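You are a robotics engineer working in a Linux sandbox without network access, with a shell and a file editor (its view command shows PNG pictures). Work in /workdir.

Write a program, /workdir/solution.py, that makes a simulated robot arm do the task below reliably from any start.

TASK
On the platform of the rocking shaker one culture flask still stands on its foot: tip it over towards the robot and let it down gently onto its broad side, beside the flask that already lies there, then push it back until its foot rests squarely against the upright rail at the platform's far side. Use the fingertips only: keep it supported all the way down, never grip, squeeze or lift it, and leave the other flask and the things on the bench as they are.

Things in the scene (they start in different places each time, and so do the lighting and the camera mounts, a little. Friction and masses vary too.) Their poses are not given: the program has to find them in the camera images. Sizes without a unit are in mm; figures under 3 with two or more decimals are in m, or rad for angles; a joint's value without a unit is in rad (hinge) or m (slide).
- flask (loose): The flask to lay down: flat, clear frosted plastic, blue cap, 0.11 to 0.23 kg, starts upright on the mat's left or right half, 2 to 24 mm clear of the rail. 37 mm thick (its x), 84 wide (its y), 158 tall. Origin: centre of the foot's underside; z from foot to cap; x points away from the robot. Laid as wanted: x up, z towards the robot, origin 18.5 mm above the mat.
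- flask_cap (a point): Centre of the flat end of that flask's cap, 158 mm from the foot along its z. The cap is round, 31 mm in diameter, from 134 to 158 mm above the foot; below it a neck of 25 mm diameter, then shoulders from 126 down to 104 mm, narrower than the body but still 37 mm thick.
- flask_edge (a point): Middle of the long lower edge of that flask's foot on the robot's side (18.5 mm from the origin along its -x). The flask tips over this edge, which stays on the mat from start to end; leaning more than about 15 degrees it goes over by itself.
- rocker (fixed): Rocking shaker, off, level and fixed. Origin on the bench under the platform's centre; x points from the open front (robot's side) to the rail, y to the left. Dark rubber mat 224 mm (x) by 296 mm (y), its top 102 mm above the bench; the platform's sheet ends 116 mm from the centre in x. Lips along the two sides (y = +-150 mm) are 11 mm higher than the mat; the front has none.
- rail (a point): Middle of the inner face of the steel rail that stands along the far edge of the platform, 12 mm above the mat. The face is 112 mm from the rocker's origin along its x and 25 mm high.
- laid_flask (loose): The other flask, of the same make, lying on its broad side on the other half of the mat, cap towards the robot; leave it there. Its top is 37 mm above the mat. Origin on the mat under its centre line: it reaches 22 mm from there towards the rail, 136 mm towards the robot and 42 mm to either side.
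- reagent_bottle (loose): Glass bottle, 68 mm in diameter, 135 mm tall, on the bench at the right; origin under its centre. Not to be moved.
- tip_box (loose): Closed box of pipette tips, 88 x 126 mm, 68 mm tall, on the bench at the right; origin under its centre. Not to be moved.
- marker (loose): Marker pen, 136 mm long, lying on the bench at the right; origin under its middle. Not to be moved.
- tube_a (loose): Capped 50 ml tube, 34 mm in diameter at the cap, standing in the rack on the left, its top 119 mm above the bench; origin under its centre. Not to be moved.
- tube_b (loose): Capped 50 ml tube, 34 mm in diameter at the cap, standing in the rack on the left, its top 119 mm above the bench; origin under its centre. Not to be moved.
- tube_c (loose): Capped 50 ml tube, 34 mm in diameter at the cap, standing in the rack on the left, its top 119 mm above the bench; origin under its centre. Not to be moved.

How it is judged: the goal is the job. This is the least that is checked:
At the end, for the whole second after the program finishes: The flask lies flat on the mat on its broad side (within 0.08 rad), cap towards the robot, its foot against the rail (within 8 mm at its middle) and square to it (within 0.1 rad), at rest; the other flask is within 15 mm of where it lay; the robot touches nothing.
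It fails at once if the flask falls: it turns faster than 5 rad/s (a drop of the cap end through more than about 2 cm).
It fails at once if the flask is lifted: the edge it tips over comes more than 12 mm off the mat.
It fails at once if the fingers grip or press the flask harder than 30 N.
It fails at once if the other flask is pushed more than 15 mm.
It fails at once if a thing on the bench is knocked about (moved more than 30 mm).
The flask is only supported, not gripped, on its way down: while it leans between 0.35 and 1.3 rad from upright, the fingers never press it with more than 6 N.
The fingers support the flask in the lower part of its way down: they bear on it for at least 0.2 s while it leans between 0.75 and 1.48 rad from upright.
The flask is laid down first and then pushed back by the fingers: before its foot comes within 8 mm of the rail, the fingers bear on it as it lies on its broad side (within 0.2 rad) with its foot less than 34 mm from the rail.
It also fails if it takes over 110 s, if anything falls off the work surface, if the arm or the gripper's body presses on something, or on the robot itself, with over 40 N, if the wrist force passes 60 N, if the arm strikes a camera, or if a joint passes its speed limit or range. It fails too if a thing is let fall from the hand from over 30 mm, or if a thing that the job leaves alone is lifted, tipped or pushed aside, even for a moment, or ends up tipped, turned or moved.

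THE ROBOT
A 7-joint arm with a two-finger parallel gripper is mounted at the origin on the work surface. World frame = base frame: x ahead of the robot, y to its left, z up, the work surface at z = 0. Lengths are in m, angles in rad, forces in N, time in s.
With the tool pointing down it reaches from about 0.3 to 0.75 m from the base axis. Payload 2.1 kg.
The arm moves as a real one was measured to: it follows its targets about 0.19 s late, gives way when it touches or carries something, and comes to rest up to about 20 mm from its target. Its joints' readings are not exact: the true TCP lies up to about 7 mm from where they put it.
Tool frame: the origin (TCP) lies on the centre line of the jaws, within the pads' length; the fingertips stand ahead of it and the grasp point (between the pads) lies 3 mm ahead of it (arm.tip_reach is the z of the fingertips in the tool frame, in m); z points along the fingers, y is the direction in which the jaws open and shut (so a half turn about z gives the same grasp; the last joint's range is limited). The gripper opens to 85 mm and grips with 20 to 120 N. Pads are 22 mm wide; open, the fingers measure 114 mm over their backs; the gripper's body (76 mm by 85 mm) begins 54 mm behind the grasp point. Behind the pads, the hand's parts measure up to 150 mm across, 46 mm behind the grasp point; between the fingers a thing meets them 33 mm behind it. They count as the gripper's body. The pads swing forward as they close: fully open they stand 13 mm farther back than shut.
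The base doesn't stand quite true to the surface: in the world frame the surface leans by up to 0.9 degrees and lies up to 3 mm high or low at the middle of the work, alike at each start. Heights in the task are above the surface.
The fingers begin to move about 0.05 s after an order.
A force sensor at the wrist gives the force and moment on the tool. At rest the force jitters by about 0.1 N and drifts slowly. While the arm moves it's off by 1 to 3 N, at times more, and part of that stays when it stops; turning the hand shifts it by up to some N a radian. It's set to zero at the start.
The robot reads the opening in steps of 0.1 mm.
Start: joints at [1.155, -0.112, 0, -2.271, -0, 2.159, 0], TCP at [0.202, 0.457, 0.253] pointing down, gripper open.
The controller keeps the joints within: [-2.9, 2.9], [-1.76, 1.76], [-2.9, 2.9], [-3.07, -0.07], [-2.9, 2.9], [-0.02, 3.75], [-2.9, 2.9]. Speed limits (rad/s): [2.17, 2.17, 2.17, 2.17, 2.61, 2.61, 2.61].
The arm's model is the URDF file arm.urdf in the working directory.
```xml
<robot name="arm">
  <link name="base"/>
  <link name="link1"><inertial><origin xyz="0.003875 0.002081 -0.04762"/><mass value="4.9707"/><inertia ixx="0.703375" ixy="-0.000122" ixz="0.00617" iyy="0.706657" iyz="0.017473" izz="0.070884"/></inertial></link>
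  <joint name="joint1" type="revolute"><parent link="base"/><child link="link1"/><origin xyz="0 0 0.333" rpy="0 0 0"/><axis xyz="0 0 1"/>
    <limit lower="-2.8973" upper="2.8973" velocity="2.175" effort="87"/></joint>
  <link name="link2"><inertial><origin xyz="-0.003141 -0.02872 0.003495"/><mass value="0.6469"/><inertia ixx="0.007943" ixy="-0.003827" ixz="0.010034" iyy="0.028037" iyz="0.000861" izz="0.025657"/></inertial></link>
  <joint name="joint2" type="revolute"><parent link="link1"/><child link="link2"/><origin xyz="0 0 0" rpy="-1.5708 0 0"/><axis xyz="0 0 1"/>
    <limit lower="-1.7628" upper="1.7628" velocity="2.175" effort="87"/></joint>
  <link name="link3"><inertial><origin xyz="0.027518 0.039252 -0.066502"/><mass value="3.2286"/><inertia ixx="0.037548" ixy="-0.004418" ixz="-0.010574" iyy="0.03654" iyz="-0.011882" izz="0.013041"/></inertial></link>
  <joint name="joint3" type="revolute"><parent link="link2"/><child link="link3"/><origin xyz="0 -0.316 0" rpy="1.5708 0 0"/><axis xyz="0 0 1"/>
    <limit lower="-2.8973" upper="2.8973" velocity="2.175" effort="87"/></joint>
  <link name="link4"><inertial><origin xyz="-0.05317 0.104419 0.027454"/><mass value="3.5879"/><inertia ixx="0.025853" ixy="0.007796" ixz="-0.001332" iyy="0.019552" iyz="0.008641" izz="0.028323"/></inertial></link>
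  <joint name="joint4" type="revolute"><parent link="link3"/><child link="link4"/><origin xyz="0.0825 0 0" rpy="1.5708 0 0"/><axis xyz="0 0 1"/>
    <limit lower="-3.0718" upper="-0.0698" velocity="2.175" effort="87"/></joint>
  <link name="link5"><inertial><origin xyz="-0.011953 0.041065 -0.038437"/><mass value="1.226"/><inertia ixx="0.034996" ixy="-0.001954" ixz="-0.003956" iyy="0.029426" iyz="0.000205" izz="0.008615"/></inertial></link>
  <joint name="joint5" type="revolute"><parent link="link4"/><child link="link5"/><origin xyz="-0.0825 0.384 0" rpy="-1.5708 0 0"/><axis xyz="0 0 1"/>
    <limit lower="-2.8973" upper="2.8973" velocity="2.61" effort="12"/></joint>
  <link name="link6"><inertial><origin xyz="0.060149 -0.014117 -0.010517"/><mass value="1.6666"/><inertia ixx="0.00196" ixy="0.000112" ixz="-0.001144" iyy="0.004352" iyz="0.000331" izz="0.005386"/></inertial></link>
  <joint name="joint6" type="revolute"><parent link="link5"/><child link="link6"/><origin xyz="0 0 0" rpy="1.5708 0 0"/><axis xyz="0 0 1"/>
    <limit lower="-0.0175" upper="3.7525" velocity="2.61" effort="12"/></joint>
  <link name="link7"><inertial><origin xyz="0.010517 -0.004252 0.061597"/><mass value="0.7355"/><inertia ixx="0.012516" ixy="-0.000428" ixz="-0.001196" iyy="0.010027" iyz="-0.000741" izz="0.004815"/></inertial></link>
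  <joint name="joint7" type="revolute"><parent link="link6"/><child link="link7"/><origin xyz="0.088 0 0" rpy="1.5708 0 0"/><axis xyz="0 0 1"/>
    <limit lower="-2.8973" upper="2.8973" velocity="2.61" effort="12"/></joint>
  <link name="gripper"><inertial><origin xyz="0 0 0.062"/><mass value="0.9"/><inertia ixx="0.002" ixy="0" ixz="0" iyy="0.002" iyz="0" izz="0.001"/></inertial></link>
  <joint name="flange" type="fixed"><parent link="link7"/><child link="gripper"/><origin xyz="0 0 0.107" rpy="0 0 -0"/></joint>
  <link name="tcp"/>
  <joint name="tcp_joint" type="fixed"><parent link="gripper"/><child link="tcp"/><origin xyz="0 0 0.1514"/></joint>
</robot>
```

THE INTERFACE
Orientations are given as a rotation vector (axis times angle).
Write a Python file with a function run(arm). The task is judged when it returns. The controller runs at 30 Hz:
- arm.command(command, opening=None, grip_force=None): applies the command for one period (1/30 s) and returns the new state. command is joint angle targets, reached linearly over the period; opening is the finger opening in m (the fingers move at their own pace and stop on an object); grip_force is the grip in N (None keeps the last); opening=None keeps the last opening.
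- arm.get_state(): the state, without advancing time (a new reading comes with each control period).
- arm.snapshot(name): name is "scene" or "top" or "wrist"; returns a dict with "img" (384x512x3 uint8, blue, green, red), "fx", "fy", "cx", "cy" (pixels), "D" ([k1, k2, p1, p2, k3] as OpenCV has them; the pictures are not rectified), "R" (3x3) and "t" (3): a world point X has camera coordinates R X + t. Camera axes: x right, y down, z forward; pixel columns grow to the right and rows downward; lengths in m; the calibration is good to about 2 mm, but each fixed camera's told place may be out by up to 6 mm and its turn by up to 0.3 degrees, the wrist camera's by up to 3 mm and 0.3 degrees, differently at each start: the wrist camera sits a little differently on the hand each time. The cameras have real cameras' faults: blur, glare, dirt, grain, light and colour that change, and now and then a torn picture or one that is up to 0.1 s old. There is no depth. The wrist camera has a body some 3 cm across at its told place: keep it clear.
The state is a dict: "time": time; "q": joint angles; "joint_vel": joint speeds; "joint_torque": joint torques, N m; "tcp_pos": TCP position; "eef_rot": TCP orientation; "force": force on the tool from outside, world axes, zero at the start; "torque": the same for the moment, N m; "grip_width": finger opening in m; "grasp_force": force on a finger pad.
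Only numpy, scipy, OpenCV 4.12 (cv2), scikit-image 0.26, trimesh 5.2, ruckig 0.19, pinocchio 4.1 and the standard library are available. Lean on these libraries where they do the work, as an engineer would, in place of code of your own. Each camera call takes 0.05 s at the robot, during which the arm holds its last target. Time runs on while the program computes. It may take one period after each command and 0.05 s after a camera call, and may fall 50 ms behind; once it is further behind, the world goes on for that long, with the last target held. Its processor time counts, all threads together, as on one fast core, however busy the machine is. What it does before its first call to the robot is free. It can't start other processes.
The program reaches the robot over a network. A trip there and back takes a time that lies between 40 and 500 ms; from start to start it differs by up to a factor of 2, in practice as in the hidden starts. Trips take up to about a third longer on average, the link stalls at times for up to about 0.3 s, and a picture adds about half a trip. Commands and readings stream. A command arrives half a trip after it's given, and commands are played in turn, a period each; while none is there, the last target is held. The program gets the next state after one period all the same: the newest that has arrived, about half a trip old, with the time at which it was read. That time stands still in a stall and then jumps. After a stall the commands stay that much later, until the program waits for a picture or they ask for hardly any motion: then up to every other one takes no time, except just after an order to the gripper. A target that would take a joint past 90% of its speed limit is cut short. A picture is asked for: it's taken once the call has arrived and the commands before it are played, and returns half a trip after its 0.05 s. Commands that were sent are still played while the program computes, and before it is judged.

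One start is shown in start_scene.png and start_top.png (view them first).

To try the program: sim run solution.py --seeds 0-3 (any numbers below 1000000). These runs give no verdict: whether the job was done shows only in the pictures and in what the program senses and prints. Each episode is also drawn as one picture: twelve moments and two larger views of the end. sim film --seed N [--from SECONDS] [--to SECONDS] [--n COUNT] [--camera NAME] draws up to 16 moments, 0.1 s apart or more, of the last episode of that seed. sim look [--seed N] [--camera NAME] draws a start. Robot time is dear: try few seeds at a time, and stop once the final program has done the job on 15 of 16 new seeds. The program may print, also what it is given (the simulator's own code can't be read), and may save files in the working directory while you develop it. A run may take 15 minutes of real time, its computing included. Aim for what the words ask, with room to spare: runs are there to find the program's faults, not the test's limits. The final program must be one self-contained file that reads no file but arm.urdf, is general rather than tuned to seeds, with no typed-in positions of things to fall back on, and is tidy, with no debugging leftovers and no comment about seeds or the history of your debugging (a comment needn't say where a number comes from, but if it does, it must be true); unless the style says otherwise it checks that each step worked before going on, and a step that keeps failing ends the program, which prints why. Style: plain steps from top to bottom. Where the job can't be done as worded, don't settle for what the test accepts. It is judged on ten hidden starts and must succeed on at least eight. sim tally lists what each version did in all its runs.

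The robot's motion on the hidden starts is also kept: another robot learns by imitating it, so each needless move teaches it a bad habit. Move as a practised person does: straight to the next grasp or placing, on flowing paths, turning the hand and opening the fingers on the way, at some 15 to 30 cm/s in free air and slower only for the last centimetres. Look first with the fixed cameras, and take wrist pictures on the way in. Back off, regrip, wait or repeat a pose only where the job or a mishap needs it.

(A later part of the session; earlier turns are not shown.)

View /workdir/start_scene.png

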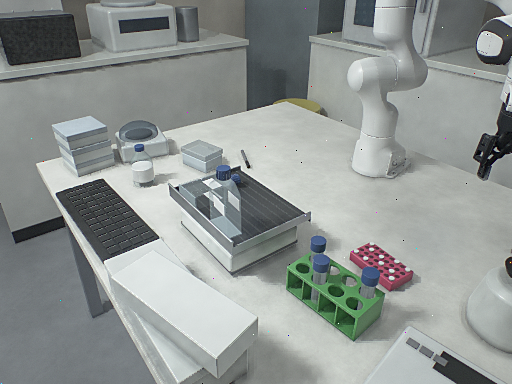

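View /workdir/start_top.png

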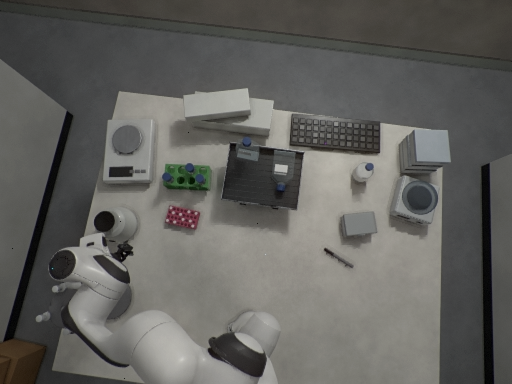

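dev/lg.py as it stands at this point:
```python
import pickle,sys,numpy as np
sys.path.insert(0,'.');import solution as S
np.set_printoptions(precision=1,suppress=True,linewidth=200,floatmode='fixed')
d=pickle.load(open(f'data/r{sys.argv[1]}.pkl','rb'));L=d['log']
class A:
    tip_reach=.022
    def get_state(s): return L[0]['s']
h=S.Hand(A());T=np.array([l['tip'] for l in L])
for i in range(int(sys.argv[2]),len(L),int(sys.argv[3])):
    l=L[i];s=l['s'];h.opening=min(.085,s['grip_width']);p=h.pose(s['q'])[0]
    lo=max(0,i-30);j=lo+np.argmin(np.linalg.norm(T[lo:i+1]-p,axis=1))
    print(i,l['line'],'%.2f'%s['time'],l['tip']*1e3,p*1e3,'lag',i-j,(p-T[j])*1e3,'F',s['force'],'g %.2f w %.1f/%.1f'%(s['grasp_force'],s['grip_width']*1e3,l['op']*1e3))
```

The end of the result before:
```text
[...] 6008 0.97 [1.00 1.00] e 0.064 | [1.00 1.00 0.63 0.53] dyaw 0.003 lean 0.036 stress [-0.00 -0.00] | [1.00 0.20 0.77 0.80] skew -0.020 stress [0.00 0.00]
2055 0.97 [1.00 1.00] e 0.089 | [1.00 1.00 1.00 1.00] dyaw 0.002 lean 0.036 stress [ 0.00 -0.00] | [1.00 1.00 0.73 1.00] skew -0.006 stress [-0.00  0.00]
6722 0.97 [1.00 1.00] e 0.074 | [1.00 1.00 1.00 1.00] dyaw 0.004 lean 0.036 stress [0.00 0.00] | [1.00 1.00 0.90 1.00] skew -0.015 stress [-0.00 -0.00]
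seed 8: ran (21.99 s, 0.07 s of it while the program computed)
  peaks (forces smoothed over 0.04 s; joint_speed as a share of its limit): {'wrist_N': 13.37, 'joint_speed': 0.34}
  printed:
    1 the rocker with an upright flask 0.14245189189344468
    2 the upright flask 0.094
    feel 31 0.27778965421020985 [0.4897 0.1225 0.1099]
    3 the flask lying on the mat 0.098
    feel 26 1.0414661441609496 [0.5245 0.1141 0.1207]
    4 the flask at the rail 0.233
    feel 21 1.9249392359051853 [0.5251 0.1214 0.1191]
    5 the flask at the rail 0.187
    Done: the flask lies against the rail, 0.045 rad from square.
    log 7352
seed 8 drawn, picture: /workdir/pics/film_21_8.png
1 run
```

```bash
cd /workdir; cat > dev/carry.py <<'E'
import pickle,sys,numpy as np
sys.path.insert(0,'.');import solution as S
from numpy import array
from solution import Flask
for fn in sys.argv[1:]:
    d=pickle.load(open(f'data/r{fn}.pkl','rb'));L=d['log'];f=eval(d['ev'][1][2])
    class A:
        tip_reach=.022
        def get_state(s): return L[0]['s']
    h=S.Hand(A());R=[]
    for l in L[d['pics'][1][1]+45:d['ev'][2][1]]:
        s=l['s'];h.opening=min(.085,s['grip_width']);p,r=h.pose(s['q']);v=S.turn(f.yaw).T@(p-.017*r[:,2]-f.edge)
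        R.append((s['time'],np.arctan2(-v[0],v[2])+.019,s['grasp_force']))
    R=np.array(R);m=(R[:,1]>.35)&(R[:,1]<1.3);m2=(R[:,1]>.5)&(R[:,1]<1.45)
    print(fn,'max g %.2f'%R[m,2].max(),'max g before %.2f'%R[R[:,1]<.35,2].max(),'no-load share .5-1.45: %.2f'%np.mean(R[m2,2]<.01),'no load at lean',np.round(R[(R[:,1]>.1)&(R[:,2]<.01),1],2),'t(.75-1.45) %.2f'%np.ptp(R[(R[:,1]>.75)&(R[:,1]<1.45),0]))
E
python3 dev/carry.py 1913 7408 6008 7352 2055 6722 4251; sim film --seed 9 --from 10.2 --to 11.8 --n 16 --camera wrist; cat solution.py
```

```text
1913 max g 0.43 max g before 0.73 no-load share .5-1.45: 0.00 no load at lean [0.28 0.3  0.33 0.35 0.37 0.39 0.42 0.44 0.46 0.47] t(.75-1.45) 1.72
7408 max g 0.43 max g before 0.73 no-load share .5-1.45: 0.00 no load at lean [0.14 0.26 0.28 0.3  0.33 0.35 0.37 0.38 0.45 0.47] t(.75-1.45) 1.79
6008 max g 0.37 max g before 0.34 no-load share .5-1.45: 0.00 no load at lean [0.1  0.28 0.3  0.33 0.35 0.35 0.37 0.41 0.43] t(.75-1.45) 1.77
7352 max g 0.50 max g before 0.16 no-load share .5-1.45: 0.01 no load at lean [0.1  0.28 0.29 0.33 0.33 0.35 0.37 0.4  0.42 0.49 0.51] t(.75-1.45) 1.77
2055 max g 0.26 max g before 0.14 no-load share .5-1.45: 0.00 no load at lean [0.1  0.26 0.29 0.32 0.33 0.35 0.37 0.4  0.42 0.44 0.46] t(.75-1.45) 1.82
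6722 max g 0.35 max g before 0.10 no-load share .5-1.45: 0.01 no load at lean [0.15 0.13 0.11 0.1  0.1  0.11 0.12 0.14 0.28 0.3  0.32 0.34 0.35 0.37
 0.39 0.41 0.43 0.44 0.47 0.49 0.51] t(.75-1.45) 1.81
4251 max g 0.61 max g before 0.12 no-load share .5-1.45: 0.00 no load at lean [0.1  0.26 0.28 0.31 0.33 0.35 0.35 0.36 0.41] t(.75-1.45) 1.68
picture: /workdir/pics/part_3_9.png
"""Lay the upright culture flask down on the rocker and push it back against the rail.

The cap is taken loosely between the open fingers. The far finger tips the flask past its
balance, the near finger carries the cap down to the mat and slides out from under it, and
the same fingertip then pushes on the cap's flat end until the foot meets the rail.
"""
from dataclasses import dataclass, replace

import cv2
import numpy as np
import pinocchio as pin
import ruckig
from scipy.optimize import least_squares
from scipy.spatial.transform import Rotation, Slerp

cv2.setNumThreads(1)
DT = 1 / 30
UP = np.array([0.0, 0.0, 1.0])

# Sizes of the things, in m.
MAT_TOP, MAT_X, LIP_Y, LIP_HEIGHT, RAIL_HEIGHT = 0.102, 0.112, 0.150, 0.011, 0.025
THICK, WIDE, TALL, BODY_TOP = 0.037, 0.084, 0.158, 0.104
CAP_RADIUS, CAP_BOTTOM, CAP_MIDDLE = 0.0155, 0.134, 0.146
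RAIL_GAP = (0.002, 0.024)
PAD_WIDE, PAD_THICK, FULLY_OPEN = 0.022, 0.008, 0.085

# How the job is done.
TILTS = np.radians([36, 33, 30])  # forward tilt of the hand once the flask is down, best first
ENTRY_OPENING = 0.056        # finger opening on the way over the cap
PLAY = 0.005                 # least slack of the cap between the fingers
DEPTH = (0.020, 0.015)       # from the cap's rim to the fingertip: upright, at the mat
PUSH_HEIGHT = 0.017          # of the pushing fingertip above the mat
STAND_OFF = 0.011            # of the fingertip from the cap before the push
CREEP = 0.012                # speed when feeling for a contact
TURNING_BASE = 0.110         # from the cap's end to the point that the pushed flask turns about
VEER = 0.02                  # the pushed flask ends up turned this far right of where it is steered
PAD_LIMIT = 12.0             # pad force, in N, at which everything stops
TRIES = 3


class Failure(Exception):
    """A step did not work; the message says why."""


def smooth(x):
    x = np.clip(x, 0.0, 1.0)
    return x * x * (3 - 2 * x)


def turn(yaw, pitch=0.0):
    """Rotation to a heading, then pitched so that its z leans towards the robot."""
    return Rotation.from_euler("ZY", [yaw, -pitch]).as_matrix()


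@dataclass
class Flask:
    """The flask as it pivots about the near edge of its foot."""
    edge: np.ndarray
    yaw: float
    lean: float = 0.0

    def at(self, points):
        """World positions of points given in the flask's own frame."""
        return self.edge + (np.asarray(points) + [THICK / 2, 0, 0]) @ turn(self.yaw, self.lean).T

    def moved(self, change):
        return Flask(self.edge + change[:3], self.yaw + change[3], self.lean + sum(change[4:]))


# ---------------------------------------------------------------- vision

class Picture:
    def __init__(self, shot):
        self.K = np.array([[shot["fx"], 0, shot["cx"]], [0, shot["fy"], shot["cy"]], [0, 0, 1]])
        self.D, self.R, self.t = (np.array(shot[key], float) for key in "DRt")
        self.eye = -self.R.T @ self.t
        colour = cv2.GaussianBlur(cv2.medianBlur(shot["img"], 3).astype(np.float32), (0, 0), 0.7)
        self.grey = colour.mean(axis=2)
        cast = np.median((colour[::4, ::4] + 5) / (self.grey[::4, ::4, None] + 5), axis=(0, 1))
        blue, green, red = cv2.split(colour / np.float32(cast))
        self.blue = blue - (green + red) / 2
        self.blueness = self.blue / (self.grey + 20)

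    def project(self, points):
        seen = np.asarray(points).reshape(-1, 3) @ self.R.T + self.t
        x, y = seen[:, 0] / seen[:, 2], seen[:, 1] / seen[:, 2]
        k1, k2, p1, p2, k3 = self.D
        r2 = x * x + y * y
        radial = 1 + r2 * (k1 + r2 * (k2 + r2 * k3))
        bent = np.column_stack([x * radial + 2 * p1 * x * y + p2 * (r2 + 2 * x * x),
                                y * radial + 2 * p2 * x * y + p1 * (r2 + 2 * y * y)])
        return bent * self.K.diagonal()[:2] + self.K[:2, 2]

    def find_cap(self, middle, yaw, half_x, half_y):
        """Centre of the bluest cap-sized patch in a level rectangle around middle, or None."""
        cell, margin = 0.002, 14
        steps = [np.arange(-n - margin, n + margin + 1) * cell for n in (round(half_x / cell), round(half_y / cell))]
        grid = middle + np.stack(np.meshgrid(*steps, indexing="ij"), axis=-1) @ turn(yaw)[:, :2].T
        plan = sample(self.blueness, self.project(grid).reshape(*grid.shape[:2], 2))
        patches = cv2.blur(plan, (9, 9))[margin:-margin, margin:-margin]
        peak, ground = patches.max(), np.median(plan)
        if peak - ground < 0.08:
            return None
        i, j = np.unravel_index(patches.argmax(), patches.shape)
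        near = np.s_[i:i + 2 * margin + 1, j:j + 2 * margin + 1]
        return grid[near][plan[near] > (peak + ground) / 2].mean(axis=0)

    def line(self, start, end, bright_side, count):
        """Pixels along a straight edge, and their normals towards a point on its bright side."""
        pixels = self.project(np.vstack([np.linspace(start, end, count), bright_side]))
        along = pixels[-2] - pixels[0]
        normal = np.array([-along[1], along[0]]) / np.linalg.norm(along)
        normal *= np.sign(normal @ (pixels[-1] - pixels[0]))
        return self.grey, pixels[:-1], np.tile(normal, (count, 1))

    def cap_outline(self, flask):
        """Pixels around the cap's silhouette, and their inward normals."""
        angles = np.linspace(0, 2 * np.pi, 48, endpoint=False)
        ring = np.column_stack([np.cos(angles), np.sin(angles)])
        rims = [np.column_stack([CAP_RADIUS * ring, np.full(len(ring), z)]) for z in (CAP_BOTTOM, TALL)]
        pixels = self.project(flask.at(np.vstack(rims)))
        return self.blue, pixels[np.argmax(ring @ pixels.T, axis=1)], -ring


def sample(channel, pixels):
    return cv2.remap(channel, pixels.astype(np.float32), None, cv2.INTER_LINEAR,
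                     borderMode=cv2.BORDER_REPLICATE)


def fit_edges(edges_of, spread, reaches):
    """Fit a change of pose so that the model's edges lie on the picture's.

    edges_of(change) lists (channel, pixels, normals towards the bright side); spread is how far
    each part of the change is expected to go; reaches are the search ranges in pixels, coarse
    to fine. Returns the change and, for each edge, the share of it that was found in place.
    """
    spread = np.asarray(spread)
    change = np.zeros(len(spread))
    for reach in reaches:
        steps = np.arange(-reach, reach + 0.01, 0.25)
        found = []
        for channel, pixels, normals in edges_of(change):
            across = pixels[:, None] + steps[None, :, None] * normals[:, None]
            rise = sample(channel, across + normals[:, None]) - sample(channel, across - normals[:, None])
            best = (rise * (1 - 0.6 * (steps / reach) ** 2)).argmax(axis=1)
            clear = (rise.max(axis=1) > 3) & (best > 0) & (best < len(steps) - 1)
            found.append((across[np.arange(len(best)), best], normals, clear))

        def misses(trial):
            return [((pixels - target) * normals).sum(axis=1)
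                    for (_, pixels, _), (target, normals, _) in zip(edges_of(trial), found)]

        used = np.concatenate([clear for _, _, clear in found])
        change = least_squares(lambda trial: np.append(np.concatenate(misses(trial))[used], trial / spread),
                               change, x_scale=spread, loss="cauchy", f_scale=max(0.7, reach / 4),
                               max_nfev=6).x
    return change, [np.mean(clear & (abs(miss) < 1.2)) for miss, (_, _, clear) in zip(misses(change), found)]


def find_rocker(picture):
    """Centre and yaw of the dark mat in the overhead picture, or None."""
    cell, half = 0.005, 44
    xs, ys = np.arange(0.2, 1.0, cell), np.arange(-0.55, 0.55, cell)
    grid = np.stack([*np.meshgrid(xs, ys, indexing="ij"), np.full((len(xs), len(ys)), MAT_TOP)], axis=-1)
    plan = np.log(sample(picture.grey, picture.project(grid).reshape(len(xs), len(ys), 2)) + 10)
    u, v = np.mgrid[-half:half + 1, -half:half + 1] * cell
    matches = []
    for yaw in np.arange(-0.6, 0.61, 0.05):
        outside = np.maximum(abs(u * np.cos(yaw) + v * np.sin(yaw)) - MAT_X - cell,
                             abs(v * np.cos(yaw) - u * np.sin(yaw)) - LIP_Y)
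        border, mat = (outside > 0) & (outside < 0.02), (outside <= 0) & (outside > -0.04)
        contrast = cv2.matchTemplate(plan, np.float32(border / border.sum() - mat / mat.sum()), cv2.TM_CCORR)
        i, j = np.unravel_index(contrast.argmax(), contrast.shape)
        matches.append((contrast[i, j], xs[i + half], ys[j + half], yaw))
    rough = np.array(max(matches)[1:])

    def outline(change):
        x, y, yaw = rough + change
        sides = [([-MAT_X, -0.14, 0], [-MAT_X, 0.14, 0], [-0.2, 0, 0]),
                 ([MAT_X, -0.14, RAIL_HEIGHT], [MAT_X, 0.14, RAIL_HEIGHT], [0.2, 0, 0]),
                 ([-0.1, LIP_Y, LIP_HEIGHT], [0.1, LIP_Y, LIP_HEIGHT], [0, 0.2, 0]),
                 ([-0.1, -LIP_Y, LIP_HEIGHT], [0.1, -LIP_Y, LIP_HEIGHT], [0, -0.2, 0])]
        return [picture.line(*side, 30) for side in np.array(sides) @ turn(yaw).T + [x, y, MAT_TOP]]

    change, shares = fit_edges(outline, [0.02, 0.02, 0.1], [4, 2.5])
    x, y, yaw = rough + change
    return (np.array([x, y, MAT_TOP]), yaw) if np.mean(shares) > 0.5 else None


def find_standing(picture, centre, yaw):
    """The flask whose cap is seen at full height just before the rail, or None."""
    middle = centre + turn(yaw) @ [MAT_X - THICK / 2 - np.mean(RAIL_GAP), 0, CAP_MIDDLE]
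    cap = picture.find_cap(middle, yaw, 0.02, LIP_Y - WIDE / 2)
    return None if cap is None else Flask(cap - turn(yaw) @ [THICK / 2, 0, CAP_MIDDLE], yaw)


def aim_at_cap(picture, flask):
    """The flask shifted over the mat to where its cap is seen, or None."""
    expected = flask.at([0, 0, CAP_MIDDLE])
    cap = picture.find_cap(expected, flask.yaw, 0.025, 0.025)
    return None if cap is None else replace(flask, edge=flask.edge + cap - expected)


def measure_standing(picture, guess):
    """Place, height and yaw of the upright flask from its cap and the edge of its foot, or None."""
    guess = aim_at_cap(picture, guess)
    if guess is None:
        return None
    foot = [[-THICK / 2, -0.45 * WIDE, 0], [-THICK / 2, 0.45 * WIDE, 0], [0, 0, 0]]

    def edges(change):
        flask = guess.moved(change)
        return [picture.cap_outline(flask), picture.line(*flask.at(foot), 40)]

    change, shares = fit_edges(edges, [0.01, 0.01, 0.01, 0.1], [8, 4, 2.5])
    return guess.moved(change) if min(shares) > 0.6 else None


def measure_lying(picture, guess):
    """Pose of the lying flask from its cap, its foot's top and right edges and its right side, or None."""
    guess = aim_at_cap(picture, guess)
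    if guess is None:
        return None
    x, y = THICK / 2, WIDE / 2
    over_body = (picture.eye - guess.edge) @ turn(guess.yaw)[:, 1] > -y
    outer = x if over_body else -x
    lines = [([[x, -0.9 * y, 0], [x, 0.2 * y, 0], [x, 0, BODY_TOP]], 20),
             ([[-0.8 * x, -y, 0], [0.8 * x, -y, 0], [0, 0, 0]], 30),
             ([[outer, -y, 0.1 * BODY_TOP], [outer, -y, 0.9 * BODY_TOP], [outer, 0, BODY_TOP / 2]], 15)]

    def edges(flask):
        return [picture.cap_outline(flask)] + [picture.line(*flask.at(line), count) for line, count in lines]

    best, best_share = None, 0.4
    for swing in (0, 0.08, -0.08):
        start = replace(guess, yaw=guess.yaw + swing)
        start.edge = start.edge + guess.at([0, 0, CAP_MIDDLE]) - start.at([0, 0, CAP_MIDDLE])
        change, shares = fit_edges(lambda trial: edges(start.moved(trial)), [0.01, 0.01, 0.004, 0.1, 0.03], [10, 6, 3])
        if shares[0] > 0.6 and abs(change[4]) < 0.15 and np.mean(shares[2:]) > best_share:
            best, best_share = start.moved(change), np.mean(shares[2:])
        if best_share > 0.5:
            break
    return best


# ---------------------------------------------------------------- motion

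MODEL = pin.buildModelFromUrdf("arm.urdf")
DATA = MODEL.createData()
TCP, FLANGE = MODEL.getFrameId("tcp"), MODEL.getFrameId("gripper")
MOVING = [0, 1, 3, 5, 6]

# The arm yields like joint springs plus a spring at the flange; it has friction and sags a little.
JOINT_SPRING, FLANGE_SPRING = np.array([40, 30, 50, 25, 35, 25, 10]), np.array([400, 400, 400, 15, 15, 15])
JOINT_DAMPER, FLANGE_DAMPER = np.array([4, 6, 5, 5, 3, 2, 1]), np.array([37, 37, 37, 2, 2, 2])
FRICTION = np.array([0.75, 1.05, 0.9, 0.72, 0.85, 0.72, 0.4])
SAG_WEIGHT = 3.8
# By the joints' readings, things lie this much farther left with the hand tilted than with it upright.
READING_DRIFT = 0.0075


def profile(length, speed, end_speed=0.0, start_speed=0.0, acceleration=0.5):
    """Share of a path's length covered after each control period, with limited jerk."""
    move = ruckig.InputParameter(1)
    move.current_position, move.target_position = [0.0], [length]
    move.current_velocity, move.target_velocity = [start_speed], [end_speed]
    move.max_velocity, move.max_acceleration, move.max_jerk = [speed], [acceleration], [4 * acceleration]
    path = ruckig.Trajectory(1)
    ruckig.Ruckig(1).calculate(move, path)
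    times = np.linspace(0, path.duration, max(2, round(path.duration / DT)) + 1)[1:]
    return [path.at_time(t)[0][0] / length for t in times]


def attitude(yaw, tilt):
    """Tool rotation with the jaws opening along a heading and the fingers tilted forward."""
    return turn(yaw, tilt) @ np.array([[0, 1, 0], [1, 0, 0], [0, 0, -1]])


def solve(q, point, place, rotation, loose):
    """Joints near q that bring a point of the tool to a place.

    Joints 3 and 5 stay put, which keeps the arm in one plane and the wrist free of singularities.
    The price is that a tilted hand rolls a little; it does so about the tool axis `loose`.
    """
    q, axis = q.copy(), rotation @ loose
    weight = np.eye(3) - 0.95 * np.outer(axis, axis)
    for _ in range(40):
        J = pin.computeFrameJacobian(MODEL, DATA, q, TCP, pin.LOCAL_WORLD_ALIGNED)[:, MOVING]
        tcp = pin.updateFramePlacement(MODEL, DATA, TCP)
        lever = tcp.rotation @ point
        rows = np.vstack([30 * (J[:3] - pin.skew(lever) @ J[3:]), weight @ J[3:]])
        error = np.append(30 * (place - tcp.translation - lever), weight @ pin.log3(rotation @ tcp.rotation.T))
        step = np.linalg.solve(rows.T @ rows, rows.T @ error)
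        q[MOVING] += step
        if abs(step).max() < 1e-4:
            break
    inside = (q > MODEL.lowerPositionLimit + 0.03) & (q < MODEL.upperPositionLimit - 0.03)
    if abs(step).max() >= 1e-4 or not inside.all():
        raise Failure("the flask is out of the arm's reach")
    return q


class Hand:
    """Moves the tip of the near finger: the middle of its pad's front edge."""

    def __init__(self, arm):
        self.arm = arm
        self.state = arm.get_state()
        self.q = np.array(self.state["q"])
        self.velocity = np.zeros(7)
        self.drag = np.zeros(7)
        self.opening = FULLY_OPEN
        self.loose = np.array([0.0, 1.0, 0.0])
        self.tip, self.rotation = self.pose(self.q)

    def pad_point(self, depth=0.0):
        """A point of the near pad in the tool frame; the pads swing back as they open."""
        swing = 0.0572 - np.sqrt(0.0575 ** 2 - (self.opening / 2 - 0.0057) ** 2)
        return np.array([0, -self.opening / 2, self.arm.tip_reach - swing - depth])

    def pose(self, q):
        """Position of the fingertip and rotation of the tool."""
        pin.forwardKinematics(MODEL, DATA, q)
        tcp = pin.updateFramePlacement(MODEL, DATA, TCP)
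        return tcp.translation + tcp.rotation @ self.pad_point(), tcp.rotation.copy()

    def step(self, place, rotation, opening=None, depth=0.0):
        """One control period; the target leads by what sag, friction, damping and inertia take."""
        order = None if opening in (None, self.opening) else opening
        self.opening = order or self.opening
        q = solve(self.q, self.pad_point(depth), place, rotation, self.loose)
        self.drag = np.clip(self.drag + (q - self.q) / 0.002, -1, 1)
        J = pin.computeFrameJacobian(MODEL, DATA, q, FLANGE, pin.LOCAL_WORLD_ALIGNED)
        spring = np.diag(JOINT_SPRING) + J.T * FLANGE_SPRING @ J
        damper = np.diag(JOINT_DAMPER) + J.T * FLANGE_DAMPER @ J
        velocity = (q - self.q) / DT
        inertia = pin.crba(MODEL, DATA, q) @ (velocity - self.velocity) / DT
        torque = SAG_WEIGHT * J[2] + FRICTION * self.drag + damper @ velocity + inertia
        self.q, self.velocity, self.tip, self.rotation = q, velocity, self.pose(q)[0], rotation
        self.state = self.arm.command(q + np.linalg.solve(spring, torque), opening=order)
        if self.state["grasp_force"] > PAD_LIMIT:
            self.arm.command(self.state["q"])
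            raise Failure("the fingers ran into something")

    def glide(self, corners, speed, rotation=None, opening=None, loose=None, **pace):
        """Fingertip along a Bezier curve to the last corner, turning and opening on the way."""
        ends = [self.rotation, self.rotation if rotation is None else rotation]
        turning = Slerp([0, 1], Rotation.from_matrix(ends))
        first_opening, first_loose = self.opening, self.loose
        u = np.linspace(0, 1, 200)[:, None]
        curve = np.array([self.tip, *corners])[:, None]
        while len(curve) > 1:
            curve = (1 - u) * curve[:-1] + u * curve[1:]
        run = np.append(0, np.cumsum(np.linalg.norm(np.diff(curve[0], axis=0), axis=1)))
        for share in profile(run[-1], speed, **pace):
            if loose is not None:
                axis = first_loose + (loose - first_loose) * share
                self.loose = axis / np.linalg.norm(axis)
            place = np.array([np.interp(share * run[-1], run, values) for values in curve[0].T])
            self.step(place, turning(min(1, share)).as_matrix(),
                      opening and first_opening + (opening - first_opening) * share)

    def settle(self):
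        for _ in range(4):
            self.step(self.tip, self.rotation)

    def give_in(self):
        """Take the place where the fingertip was stopped as the target, which unloads it."""
        self.tip = self.pose(self.state["q"])[0]
        self.q = solve(self.q, self.pad_point(), self.tip, self.rotation, self.loose)
        self.velocity, self.drag = np.zeros(7), np.zeros(7)

    def feel(self, direction, reach, rise):
        """Creep on until the pad force has risen by so much. Returns the force before, or None."""
        start, forces = self.tip, []
        for travel in np.arange(CREEP * DT, reach, CREEP * DT):
            self.step(start + travel * direction, self.rotation)
            forces.append(self.state["grasp_force"])
            before = np.median(forces[:5])
            if forces[-1] > max(before, rise) + rise:
                self.give_in()
                return before
        return None


# ---------------------------------------------------------------- the job

def look(arm, camera, what, find, *hints):
    """Take pictures until find() makes something of one."""
    for _ in range(TRIES):
        result = find(Picture(arm.snapshot(camera)), *hints)
        if result is not None:
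            return result
    raise Failure(f"could not see {what} in {TRIES} pictures")


def survey(picture):
    rocker = find_rocker(picture)
    flask = rocker and find_standing(picture, *rocker)
    return flask and (*rocker, flask)


def carrying(flask, lean, last_tilt):
    """Near pad's place, the tool's rotation, the opening and the depth that hold the cap at a lean."""
    tilt = last_tilt * np.sin(lean)
    depth = np.interp(lean, [0, np.pi / 2], DEPTH)
    slant = lean - tilt
    snug = 2 * CAP_RADIUS / np.cos(slant) + depth * np.tan(slant) + PLAY
    entering = 1 - smooth(lean / 0.2)
    opening = snug + (ENTRY_OPENING - snug) * entering
    opening += (FULLY_OPEN - opening) * smooth((lean - 0.35) / 0.95)
    rim = replace(flask, lean=lean).at([-CAP_RADIUS, READING_DRIFT * np.sin(lean), TALL])
    slack = (ENTRY_OPENING / 2 - CAP_RADIUS) * entering
    return rim - slack * turn(flask.yaw, tilt)[:, 0], attitude(flask.yaw, tilt), min(opening, FULLY_OPEN), depth


def choose_tilt(hand, flask):
    """The greatest tilt that the wrist allows in front of the laid flask's cap."""
    place = flask.edge - (TALL + 0.03) * turn(flask.yaw)[:, 0]
    for tilt in TILTS:
        try:
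            solve(hand.q, np.array([0, -FULLY_OPEN / 2, 0]), place, attitude(flask.yaw, tilt), hand.loose)
            return tilt
        except Failure:
            continue
    raise Failure("the wrist cannot tilt far enough to let the flask down")


def push_back(hand, flask, mat, rail, rocker_yaw, tilt):
    """Push on the cap's end until the foot meets the rail, steering the flask square like a trailer."""
    ahead, axis, aim = (turn(yaw)[:, 0] for yaw in (rocker_yaw, flask.yaw, rocker_yaw + VEER))
    cap = np.append(flask.at([0, 0, TALL])[:2], mat + PUSH_HEIGHT)
    travel = max(0.004, rail - ahead @ flask.edge - 0.005)
    near_rail = cap + (TURNING_BASE + travel / 2) * axis - (TURNING_BASE - travel / 2) * aim
    hand.glide([cap - 0.008 * axis, cap - 0.003 * axis], 0.05, attitude(flask.yaw, tilt), end_speed=0.03)
    hand.glide([near_rail], 0.05, attitude(rocker_yaw + VEER, tilt),
               start_speed=0.03, end_speed=CREEP, acceleration=0.2)
    if hand.feel(aim, 0.03, 1.0) is None:
        raise Failure("the flask did not meet the rail")


def run_steps(arm):
    hand = Hand(arm)

    # Find the rocker and the upright flask from above.
    centre, rocker_yaw, flask = look(arm, "top", "the rocker with an upright flask", survey)
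    ahead, left = turn(rocker_yaw)[:, 0], turn(rocker_yaw)[:, 1]
    gap = np.clip(MAT_X - THICK - ahead @ (flask.edge - centre), *RAIL_GAP)

    # Go towards the cap and measure the flask with the wrist camera on the way in.
    view = flask.at([0, 0, TALL]) - 0.125 * ahead + 0.02 * left + 0.045 * UP
    hand.glide([view], 0.28, attitude(rocker_yaw, 0), ENTRY_OPENING)
    hand.settle()
    flask = look(arm, "wrist", "the upright flask", measure_standing, flask)
    rail = ahead @ flask.edge + THICK + gap
    tilt = choose_tilt(hand, flask)

    # Take the cap loosely between the fingers.
    place, rotation, _, depth = carrying(flask, 0.0, tilt)
    entry = place - depth * UP
    hand.glide([entry + 0.062 * UP, entry], 0.16, rotation, acceleration=0.35)

    # Tip the flask over and carry the cap down until the fingertip meets the mat.
    last_lean = np.arccos((DEPTH[1] * np.cos(tilt) + PAD_THICK * np.sin(tilt) + 0.007) / TALL)
    for share in profile(TALL * last_lean, 0.08, CREEP, acceleration=0.22):
        hand.step(*carrying(flask, share * last_lean, tilt))
    load = hand.feel(-UP, 0.028, 0.4)
    if load is None:
        raise Failure("the fingertip did not find the mat")
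    if load < 0.03:
        raise Failure("the flask did not come down on the finger")
    mat = hand.tip[2] - abs(hand.pose(hand.q)[1][2]) @ [PAD_WIDE / 2, PAD_THICK, 0]
    flask = Flask(np.append(flask.at([-THICK / 2, READING_DRIFT, 0])[:2], mat), flask.yaw, np.pi / 2)

    # Slide the finger out, so that the cap runs down the pad, and bring it up before the cap's end.
    clear = np.append(flask.at([0, 0, TALL + STAND_OFF])[:2], hand.tip[2])
    ready = np.append(clear[:2], mat + PUSH_HEIGHT)
    hand.glide([clear, clear, clear, ready], 0.024, loose=attitude(0, tilt)[0])
    hand.settle()
    flask = look(arm, "wrist", "the flask lying on the mat", measure_lying, flask)

    # Push it back against the rail, let go straight back, rise and look at the result.
    for _ in range(TRIES):
        push_back(hand, flask, mat, rail, rocker_yaw, tilt)
        flask = Flask(np.append(hand.tip[:2], mat) + TALL * ahead, rocker_yaw, np.pi / 2)
        hand.glide([hand.tip - 0.04 * ahead, hand.tip - 0.035 * ahead + 0.06 * UP], 0.15)
        hand.settle()
        flask = look(arm, "wrist", "the flask at the rail", measure_lying, flask)
        gap, skew = rail - ahead @ flask.edge, flask.yaw - rocker_yaw
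        if gap < 0.008 and abs(skew) < 0.05:
            print(f"Done: the flask lies against the rail, {abs(skew):.3f} rad from square.")
            return
    raise Failure(f"the flask stays {1000 * gap:.0f} mm from the rail and {abs(skew):.2f} rad from square")


def run(arm):
    try:
        run_steps(arm)
    except Failure as failure:
        print("Stopped:", failure)
```

View /workdir/pics/part_3_9.png

```bash
cd /workdir; python3 dev/lg.py 7408 150 1 | head -60 | cut -c1-150; sim film --seed 10 --from 6.4 --to 7.9 --n 16 --camera wrist
```

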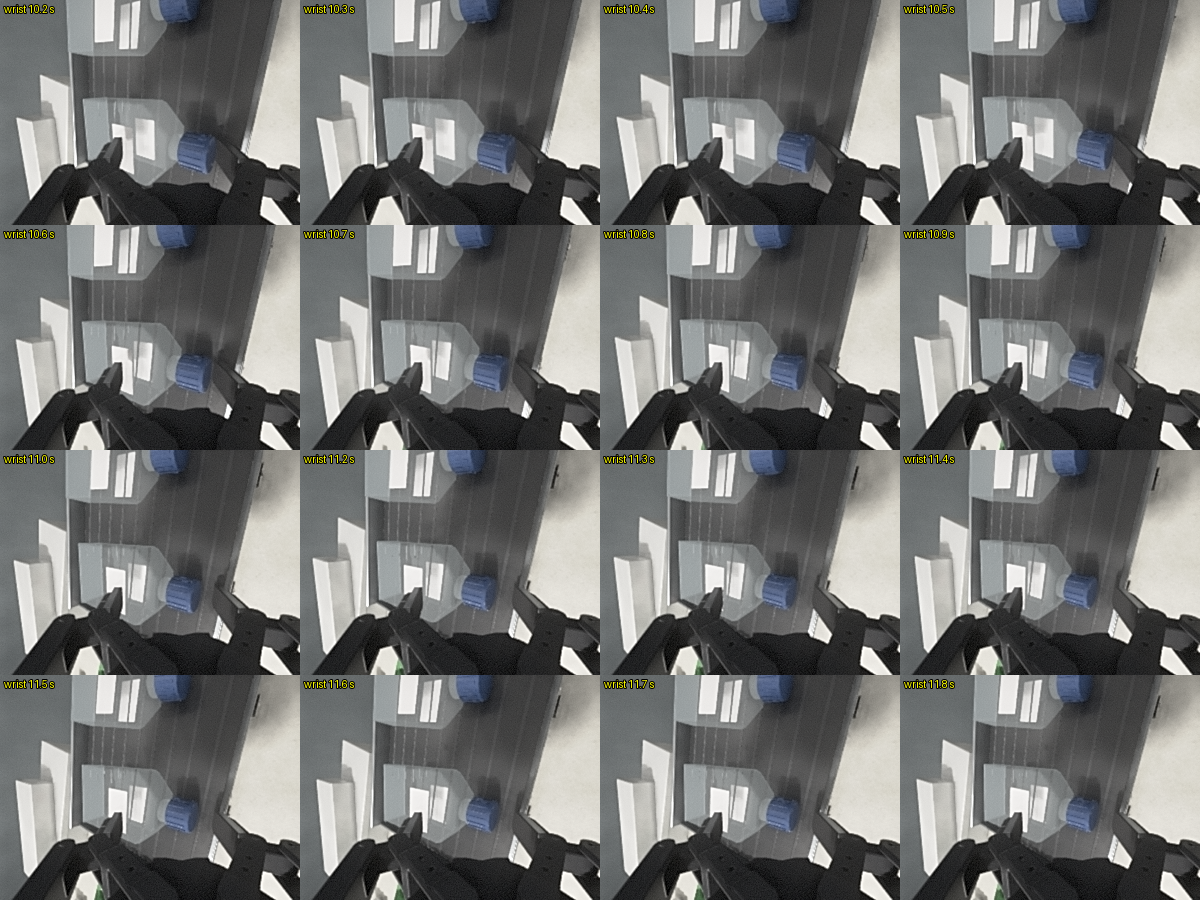

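```text
150 457 6.06 [645.7  44.7 243.1] [657.1  42.6 244.0] lag 19 [ 2.5  0.2 -0.1] F [-1.5  0.6  0.4] g 0.00 w 56.0/44.1
151 457 6.10 [644.8  45.0 243.0] [657.2  42.6 243.8] lag 17 [ 2.5  0.2 -0.0] F [-1.3  0.5  0.4] g 0.00 w 55.9/42.0
152 457 6.13 [643.7  45.3 242.8] [657.0  42.6 243.6] lag 18 [ 2.3  0.1 -0.1] F [-0.9  0.7  0.4] g 0.00 w 55.8/40.1
153 457 6.17 [642.3  45.6 242.6] [656.6  42.5 243.6] lag 19 [ 1.9  0.1 -0.2] F [-0.9  0.4 -0.1] g 0.00 w 55.6/38.7
154 457 6.19 [640.6  46.0 242.4] [656.3  42.5 243.5] lag 20 [ 1.6  0.0 -0.3] F [-1.5  0.7  0.0] g 0.00 w 55.2/37.8
155 457 6.22 [638.4  46.5 242.0] [655.7  42.4 243.5] lag 21 [ 1.0 -0.0 -0.3] F [-1.3  0.5  0.8] g 0.00 w 54.5/37.6
156 457 6.28 [636.0  46.9 241.6] [654.8  42.2 243.6] lag 22 [ 0.1 -0.2 -0.2] F [-0.8  0.4  1.2] g 0.00 w 53.1/37.7
157 457 6.31 [633.6  47.4 241.1] [654.1  42.1 243.7] lag 18 [-0.0 -0.4 -0.1] F [-1.0  0.3  0.1] g 0.00 w 51.7/37.8
158 457 6.34 [631.3  47.9 240.6] [653.3  42.1 243.8] lag 18 [-0.3 -0.5  0.1] F [-1.4  1.1  0.3] g 0.00 w 50.1/38.0
159 457 6.38 [628.9  48.3 240.0] [652.6  42.3 243.9] lag 17 [ 0.2 -0.6  0.2] F [-1.4  0.6  0.2] g 0.00 w 48.1/38.1
160 457 6.41 [626.5  48.8 239.4] [651.8  42.6 244.1] lag 17 [ 0.1 -0.5  0.4] F [-0.4  1.3 -0.5] g 0.73 w 46.0/38.3
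161 457 6.44 [624.2  49.2 238.8] [651.0  43.1 244.2] lag 17 [ 0.3 -0.2  0.6] F [-0.7  0.7  0.6] g 0.10 w 43.7/38.4
162 457 6.47 [621.8  49.7 238.1] [650.1  43.6 244.4] lag 17 [0.3 0.1 0.8] F [-0.8  0.5 -0.1] g 0.10 w 41.6/38.6
163 457 6.51 [619.5  50.2 237.4] [649.0  44.2 244.5] lag 17 [-0.0  0.5  1.0] F [-0.9  1.3 -0.3] g 0.08 w 39.7/38.7
164 457 6.53 [617.1  50.6 236.6] [647.7  44.7 244.5] lag 16 [0.4 0.5 1.2] F [-1.5 -0.0  0.2] g 0.03 w 38.9/38.9
165 457 6.53 [614.8  51.1 235.8] [647.7  44.7 244.5] lag 17 [0.4 0.5 1.2] F [-1.5 -0.0  0.2] g 0.03 w 38.9/39.1
166 457 6.55 [612.5  51.5 235.0] [647.0  45.0 244.5] lag 17 [0.5 0.6 1.2] F [-1.4 -0.4  0.9] g 0.00 w 38.1/39.4
167 457 6.58 [610.2  52.0 234.1] [644.9  45.7 244.4] lag 16 [0.1 0.7 1.4] F [-1.1 -0.2  0.3] g 0.07 w 37.7/39.8
168 457 6.62 [608.0  52.4 233.2] [642.5  46.4 244.1] lag 15 [0.2 0.7 1.5] F [-1.0 -1.1 -0.3] g 0.11 w 37.7/40.2
169 457 6.69 [605.7  52.8 232.2] [636.8  47.7 243.0] lag 13 [0.8 0.7 1.4] F [-0.6  0.7  0.6] g 0.07 w 37.9/40.8
170 457 6.74 [603.5  53.3 231.2] [633.0  48.4 242.1] lag 13 [-0.6  1.0  1.0] F [-0.3  1.5  0.0] g 0.02 w 38.2/41.4
171 457 6.78 [601.2  53.7 230.2] [630.5  48.9 241.3] lag 13 [-0.8  1.0  0.8] F [-0.5  0.6  1.3] g 0.01 w 38.3/42.1
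172 457 6.81 [599.0  54.1 229.1] [628.0  49.3 240.6] lag 13 [-0.9  1.0  0.6] F [0.1 0.5 2.4] g 0.00 w 38.5/42.8
173 457 6.83 [596.8  54.6 227.9] [626.8  49.5 240.2] lag 13 [0.3 0.7 0.8] F [-0.4 -0.0  1.7] g 0.06 w 38.5/43.6
174 457 6.86 [594.7  55.0 226.8] [624.3  50.0 239.4] lag 13 [0.1 0.7 0.6] F [-0.4  0.0  1.1] g 0.00 w 38.7/44.4
175 457 6.89 [592.5  55.4 225.6] [621.8  50.4 238.6] lag 13 [0.0 0.7 0.4] F [-1.2 -0.6  0.6] g 0.01 w 38.9/45.4
176 457 6.92 [590.4  55.8 224.3] [620.0  50.7 237.9] lag 13 [0.5 0.5 0.5] F [-1.2 -0.4  1.0] g 0.00 w 39.0/46.3
177 457 6.95 [588.2  56.2 223.0] [617.6  51.1 237.0] lag 13 [0.4 0.5 0.4] F [-1.1  1.0  1.7] g 0.00 w 39.3/47.3
178 457 6.98 [586.1  56.6 221.7] [615.1  51.5 236.1] lag 13 [0.3 0.4 0.2] F [-0.6  0.3  1.0] g 0.00 w 39.7/48.3
179 457 7.01 [584.1  57.0 220.4] [613.3  51.8 235.4] lag 13 [0.8 0.3 0.4] F [-1.9  0.9  0.9] g 0.00 w 40.0/49.4
180 457 7.04 [582.0  57.4 219.0] [610.9  52.3 234.4] lag 13 [0.6 0.3 0.3] F [-2.1  0.7  1.5] g 0.14 w 40.5/50.5
181 457 7.08 [580.0  57.8 217.5] [608.5  52.7 233.3] lag 13 [0.6 0.3 0.1] F [-2.1  1.0  1.1] g 0.12 w 40.8/51.7
182 457 7.13 [578.0  58.2 216.1] [604.4  53.4 231.4] lag 12 [0.9 0.1 0.2] F [-1.2  1.0  1.4] g 0.00 w 41.6/52.8
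183 457 7.17 [576.0  58.6 214.5] [601.8  53.7 230.3] lag 12 [0.6 0.0 0.2] F [-1.1  0.0  0.7] g 0.01 w 42.4/54.0
184 457 7.21 [574.0  59.0 213.0] [599.1  54.2 229.1] lag 12 [ 0.0  0.1 -0.0] F [-0.6  0.2 -0.2] g 0.19 w 43.3/55.2
185 457 7.24 [572.1  59.4 211.4] [597.0  54.6 228.1] lag 12 [0.2 0.0 0.1] F [-1.8  0.7 -0.5] g 0.19 w 44.1/56.4
186 457 7.27 [570.2  59.7 209.8] [595.5  54.9 227.3] lag 12 [ 0.9 -0.1  0.5] F [-1.2  1.0  0.3] g 0.01 w 44.8/57.7
187 457 7.30 [568.3  60.1 208.2] [593.5  55.2 226.2] lag 12 [ 1.0 -0.2  0.6] F [-0.9  0.8  2.3] g 0.01 w 45.8/58.9
188 457 7.33 [566.4  60.4 206.5] [591.6  55.6 225.0] lag 13 [-0.9  0.2 -0.6] F [-1.1  0.8  1.7] g 0.02 w 46.7/60.1
189 457 7.38 [564.6  60.8 204.8] [589.1  56.1 223.4] lag 12 [ 0.9 -0.1  0.4] F [-0.8  0.7  0.8] g 0.23 w 47.9/61.4
190 457 7.41 [562.8  61.1 203.0] [587.1  56.5 222.1] lag 12 [ 0.9 -0.2  0.4] F [-0.9  0.7  1.9] g 0.24 w 49.0/62.6
191 457 7.44 [561.0  61.5 201.2] [585.0  56.9 220.6] lag 12 [ 0.9 -0.2  0.3] F [-0.7  0.1  1.6] g 0.24 w 50.1/63.9
192 457 7.44 [559.2  61.8 199.4] [585.0  56.9 220.6] lag 13 [ 0.9 -0.2  0.3] F [-0.7  0.1  1.6] g 0.24 w 50.1/65.1
193 457 7.47 [557.5  62.1 197.6] [583.5  57.2 219.6] lag 14 [-0.6  0.1 -0.8] F [-0.7 -0.6  1.0] g 0.04 w 50.9/66.3
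194 457 7.50 [555.8  62.5 195.7] [581.4  57.6 218.0] lag 14 [-0.6  0.1 -0.9] F [-1.0 -0.3 -0.3] g 0.04 w 52.1/67.5
195 457 7.57 [554.2  62.8 193.8] [577.3  58.3 214.9] lag 13 [-0.7  0.1 -1.1] F [-1.6 -0.8  0.3] g 0.06 w 54.4/68.7
196 457 7.60 [552.5  63.1 191.8] [575.2  58.7 213.3] lag 12 [ 1.2 -0.3  0.3] F [-1.6 -0.1  0.2] g 0.06 w 55.6/69.8
197 457 7.64 [550.9  63.4 189.9] [572.7  59.2 211.2] lag 12 [ 0.6 -0.1 -0.2] F [-0.2  0.4 -0.9] g 0.27 w 57.2/71.0
198 457 7.67 [549.4  63.7 187.9] [570.7  59.6 209.5] lag 12 [ 0.5 -0.1 -0.3] F [-0.4  0.6  0.2] g 0.27 w 58.5/72.1
199 457 7.71 [547.8  64.0 185.8] [568.7  60.0 207.8] lag 12 [ 0.5 -0.1 -0.3] F [-1.2  1.2  1.1] g 0.28 w 59.7/73.2
200 457 7.72 [546.3  64.3 183.8] [568.3  60.0 207.4] lag 13 [-0.0 -0.0 -0.8] F [-1.0  0.3  1.5] g 0.18 w 59.9/74.2
201 457 7.72 [544.9  64.5 181.7] [568.3  60.0 207.4] lag 14 [-0.0 -0.0 -0.8] F [-1.0  0.3  1.5] g 0.18 w 59.9/75.2
202 457 7.74 [543.4  64.8 179.6] [566.8  60.3 206.1] lag 14 [ 0.4 -0.1 -0.4] F [-0.7  0.5  0.8] g 0.28 w 60.9/76.2
203 457 7.78 [542.0  65.1 177.4] [564.8  60.7 204.3] lag 14 [ 0.3 -0.1 -0.4] F [-0.9  0.4  0.8] g 0.28 w 62.2/77.1
204 457 7.83 [540.7  65.3 175.3] [561.6  61.3 201.2] lag 13 [ 0.6 -0.2 -0.1] F [-0.9  0.5  0.5] g 0.12 w 64.3/78.0
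205 457 7.87 [539.3  65.6 173.1] [559.7  61.6 199.3] lag 13 [ 0.5 -0.2 -0.1] F [-1.4  0.2  1.7] g 0.13 w 65.6/78.8
206 457 7.92 [538.0  65.8 170.9] [557.2  62.1 196.5] lag 13 [-0.4 -0.0 -1.1] F [-1.4 -0.0  0.5] g 0.21 w 67.2/79.6
207 457 7.95 [536.8  66.1 168.6] [555.4  62.5 194.6] lag 13 [-0.4  0.0 -1.1] F [-1.1 -0.0  0.7] g 0.22 w 68.4/80.4
208 457 7.98 [535.5  66.3 166.4] [553.6  62.8 192.6] lag 13 [-0.5  0.0 -1.2] F [-1.3 -0.1  0.1] g 0.22 w 69.7/81.1
209 457 8.02 [534.4  66.5 164.1] [551.9  63.1 190.7] lag 13 [-0.6  0.0 -1.1] F [-0.5  0.5 -0.3] g 0.22 w 70.7/81.7
picture: /workdir/pics/part_4_10.png
Traceback (most recent call last):
  File "/workdir/dev/lg.py", line 12, in <module>
    print(i,l['line'],'%.2f'%s['time'],l['tip']*1e3,p*1e3,'lag',i-j,(p-T[j])*1e3,'F',s['force'],'g %.2f w %.1f/%.1f'%(s['grasp_force'],s['grip_width']*1e3,l['op']*1e3))
    ~~~~~^^^^^^^^^^^^^^^^^^^^^^^^^^^^^^^^^^^^^^^^^^^^^^^^^^^^^^^^^^^^^^^^^^^^^^^^^^^^^^^^^^^^^^^^^^^^^^^^^^^^^^^^^^^^^^^^^^^^^^^^^^^^^^^^^^^^^^^^^^^^^^^^^^^^^^^^^^^^^^^
BrokenPipeError: [Errno 32] Broken pipe
```

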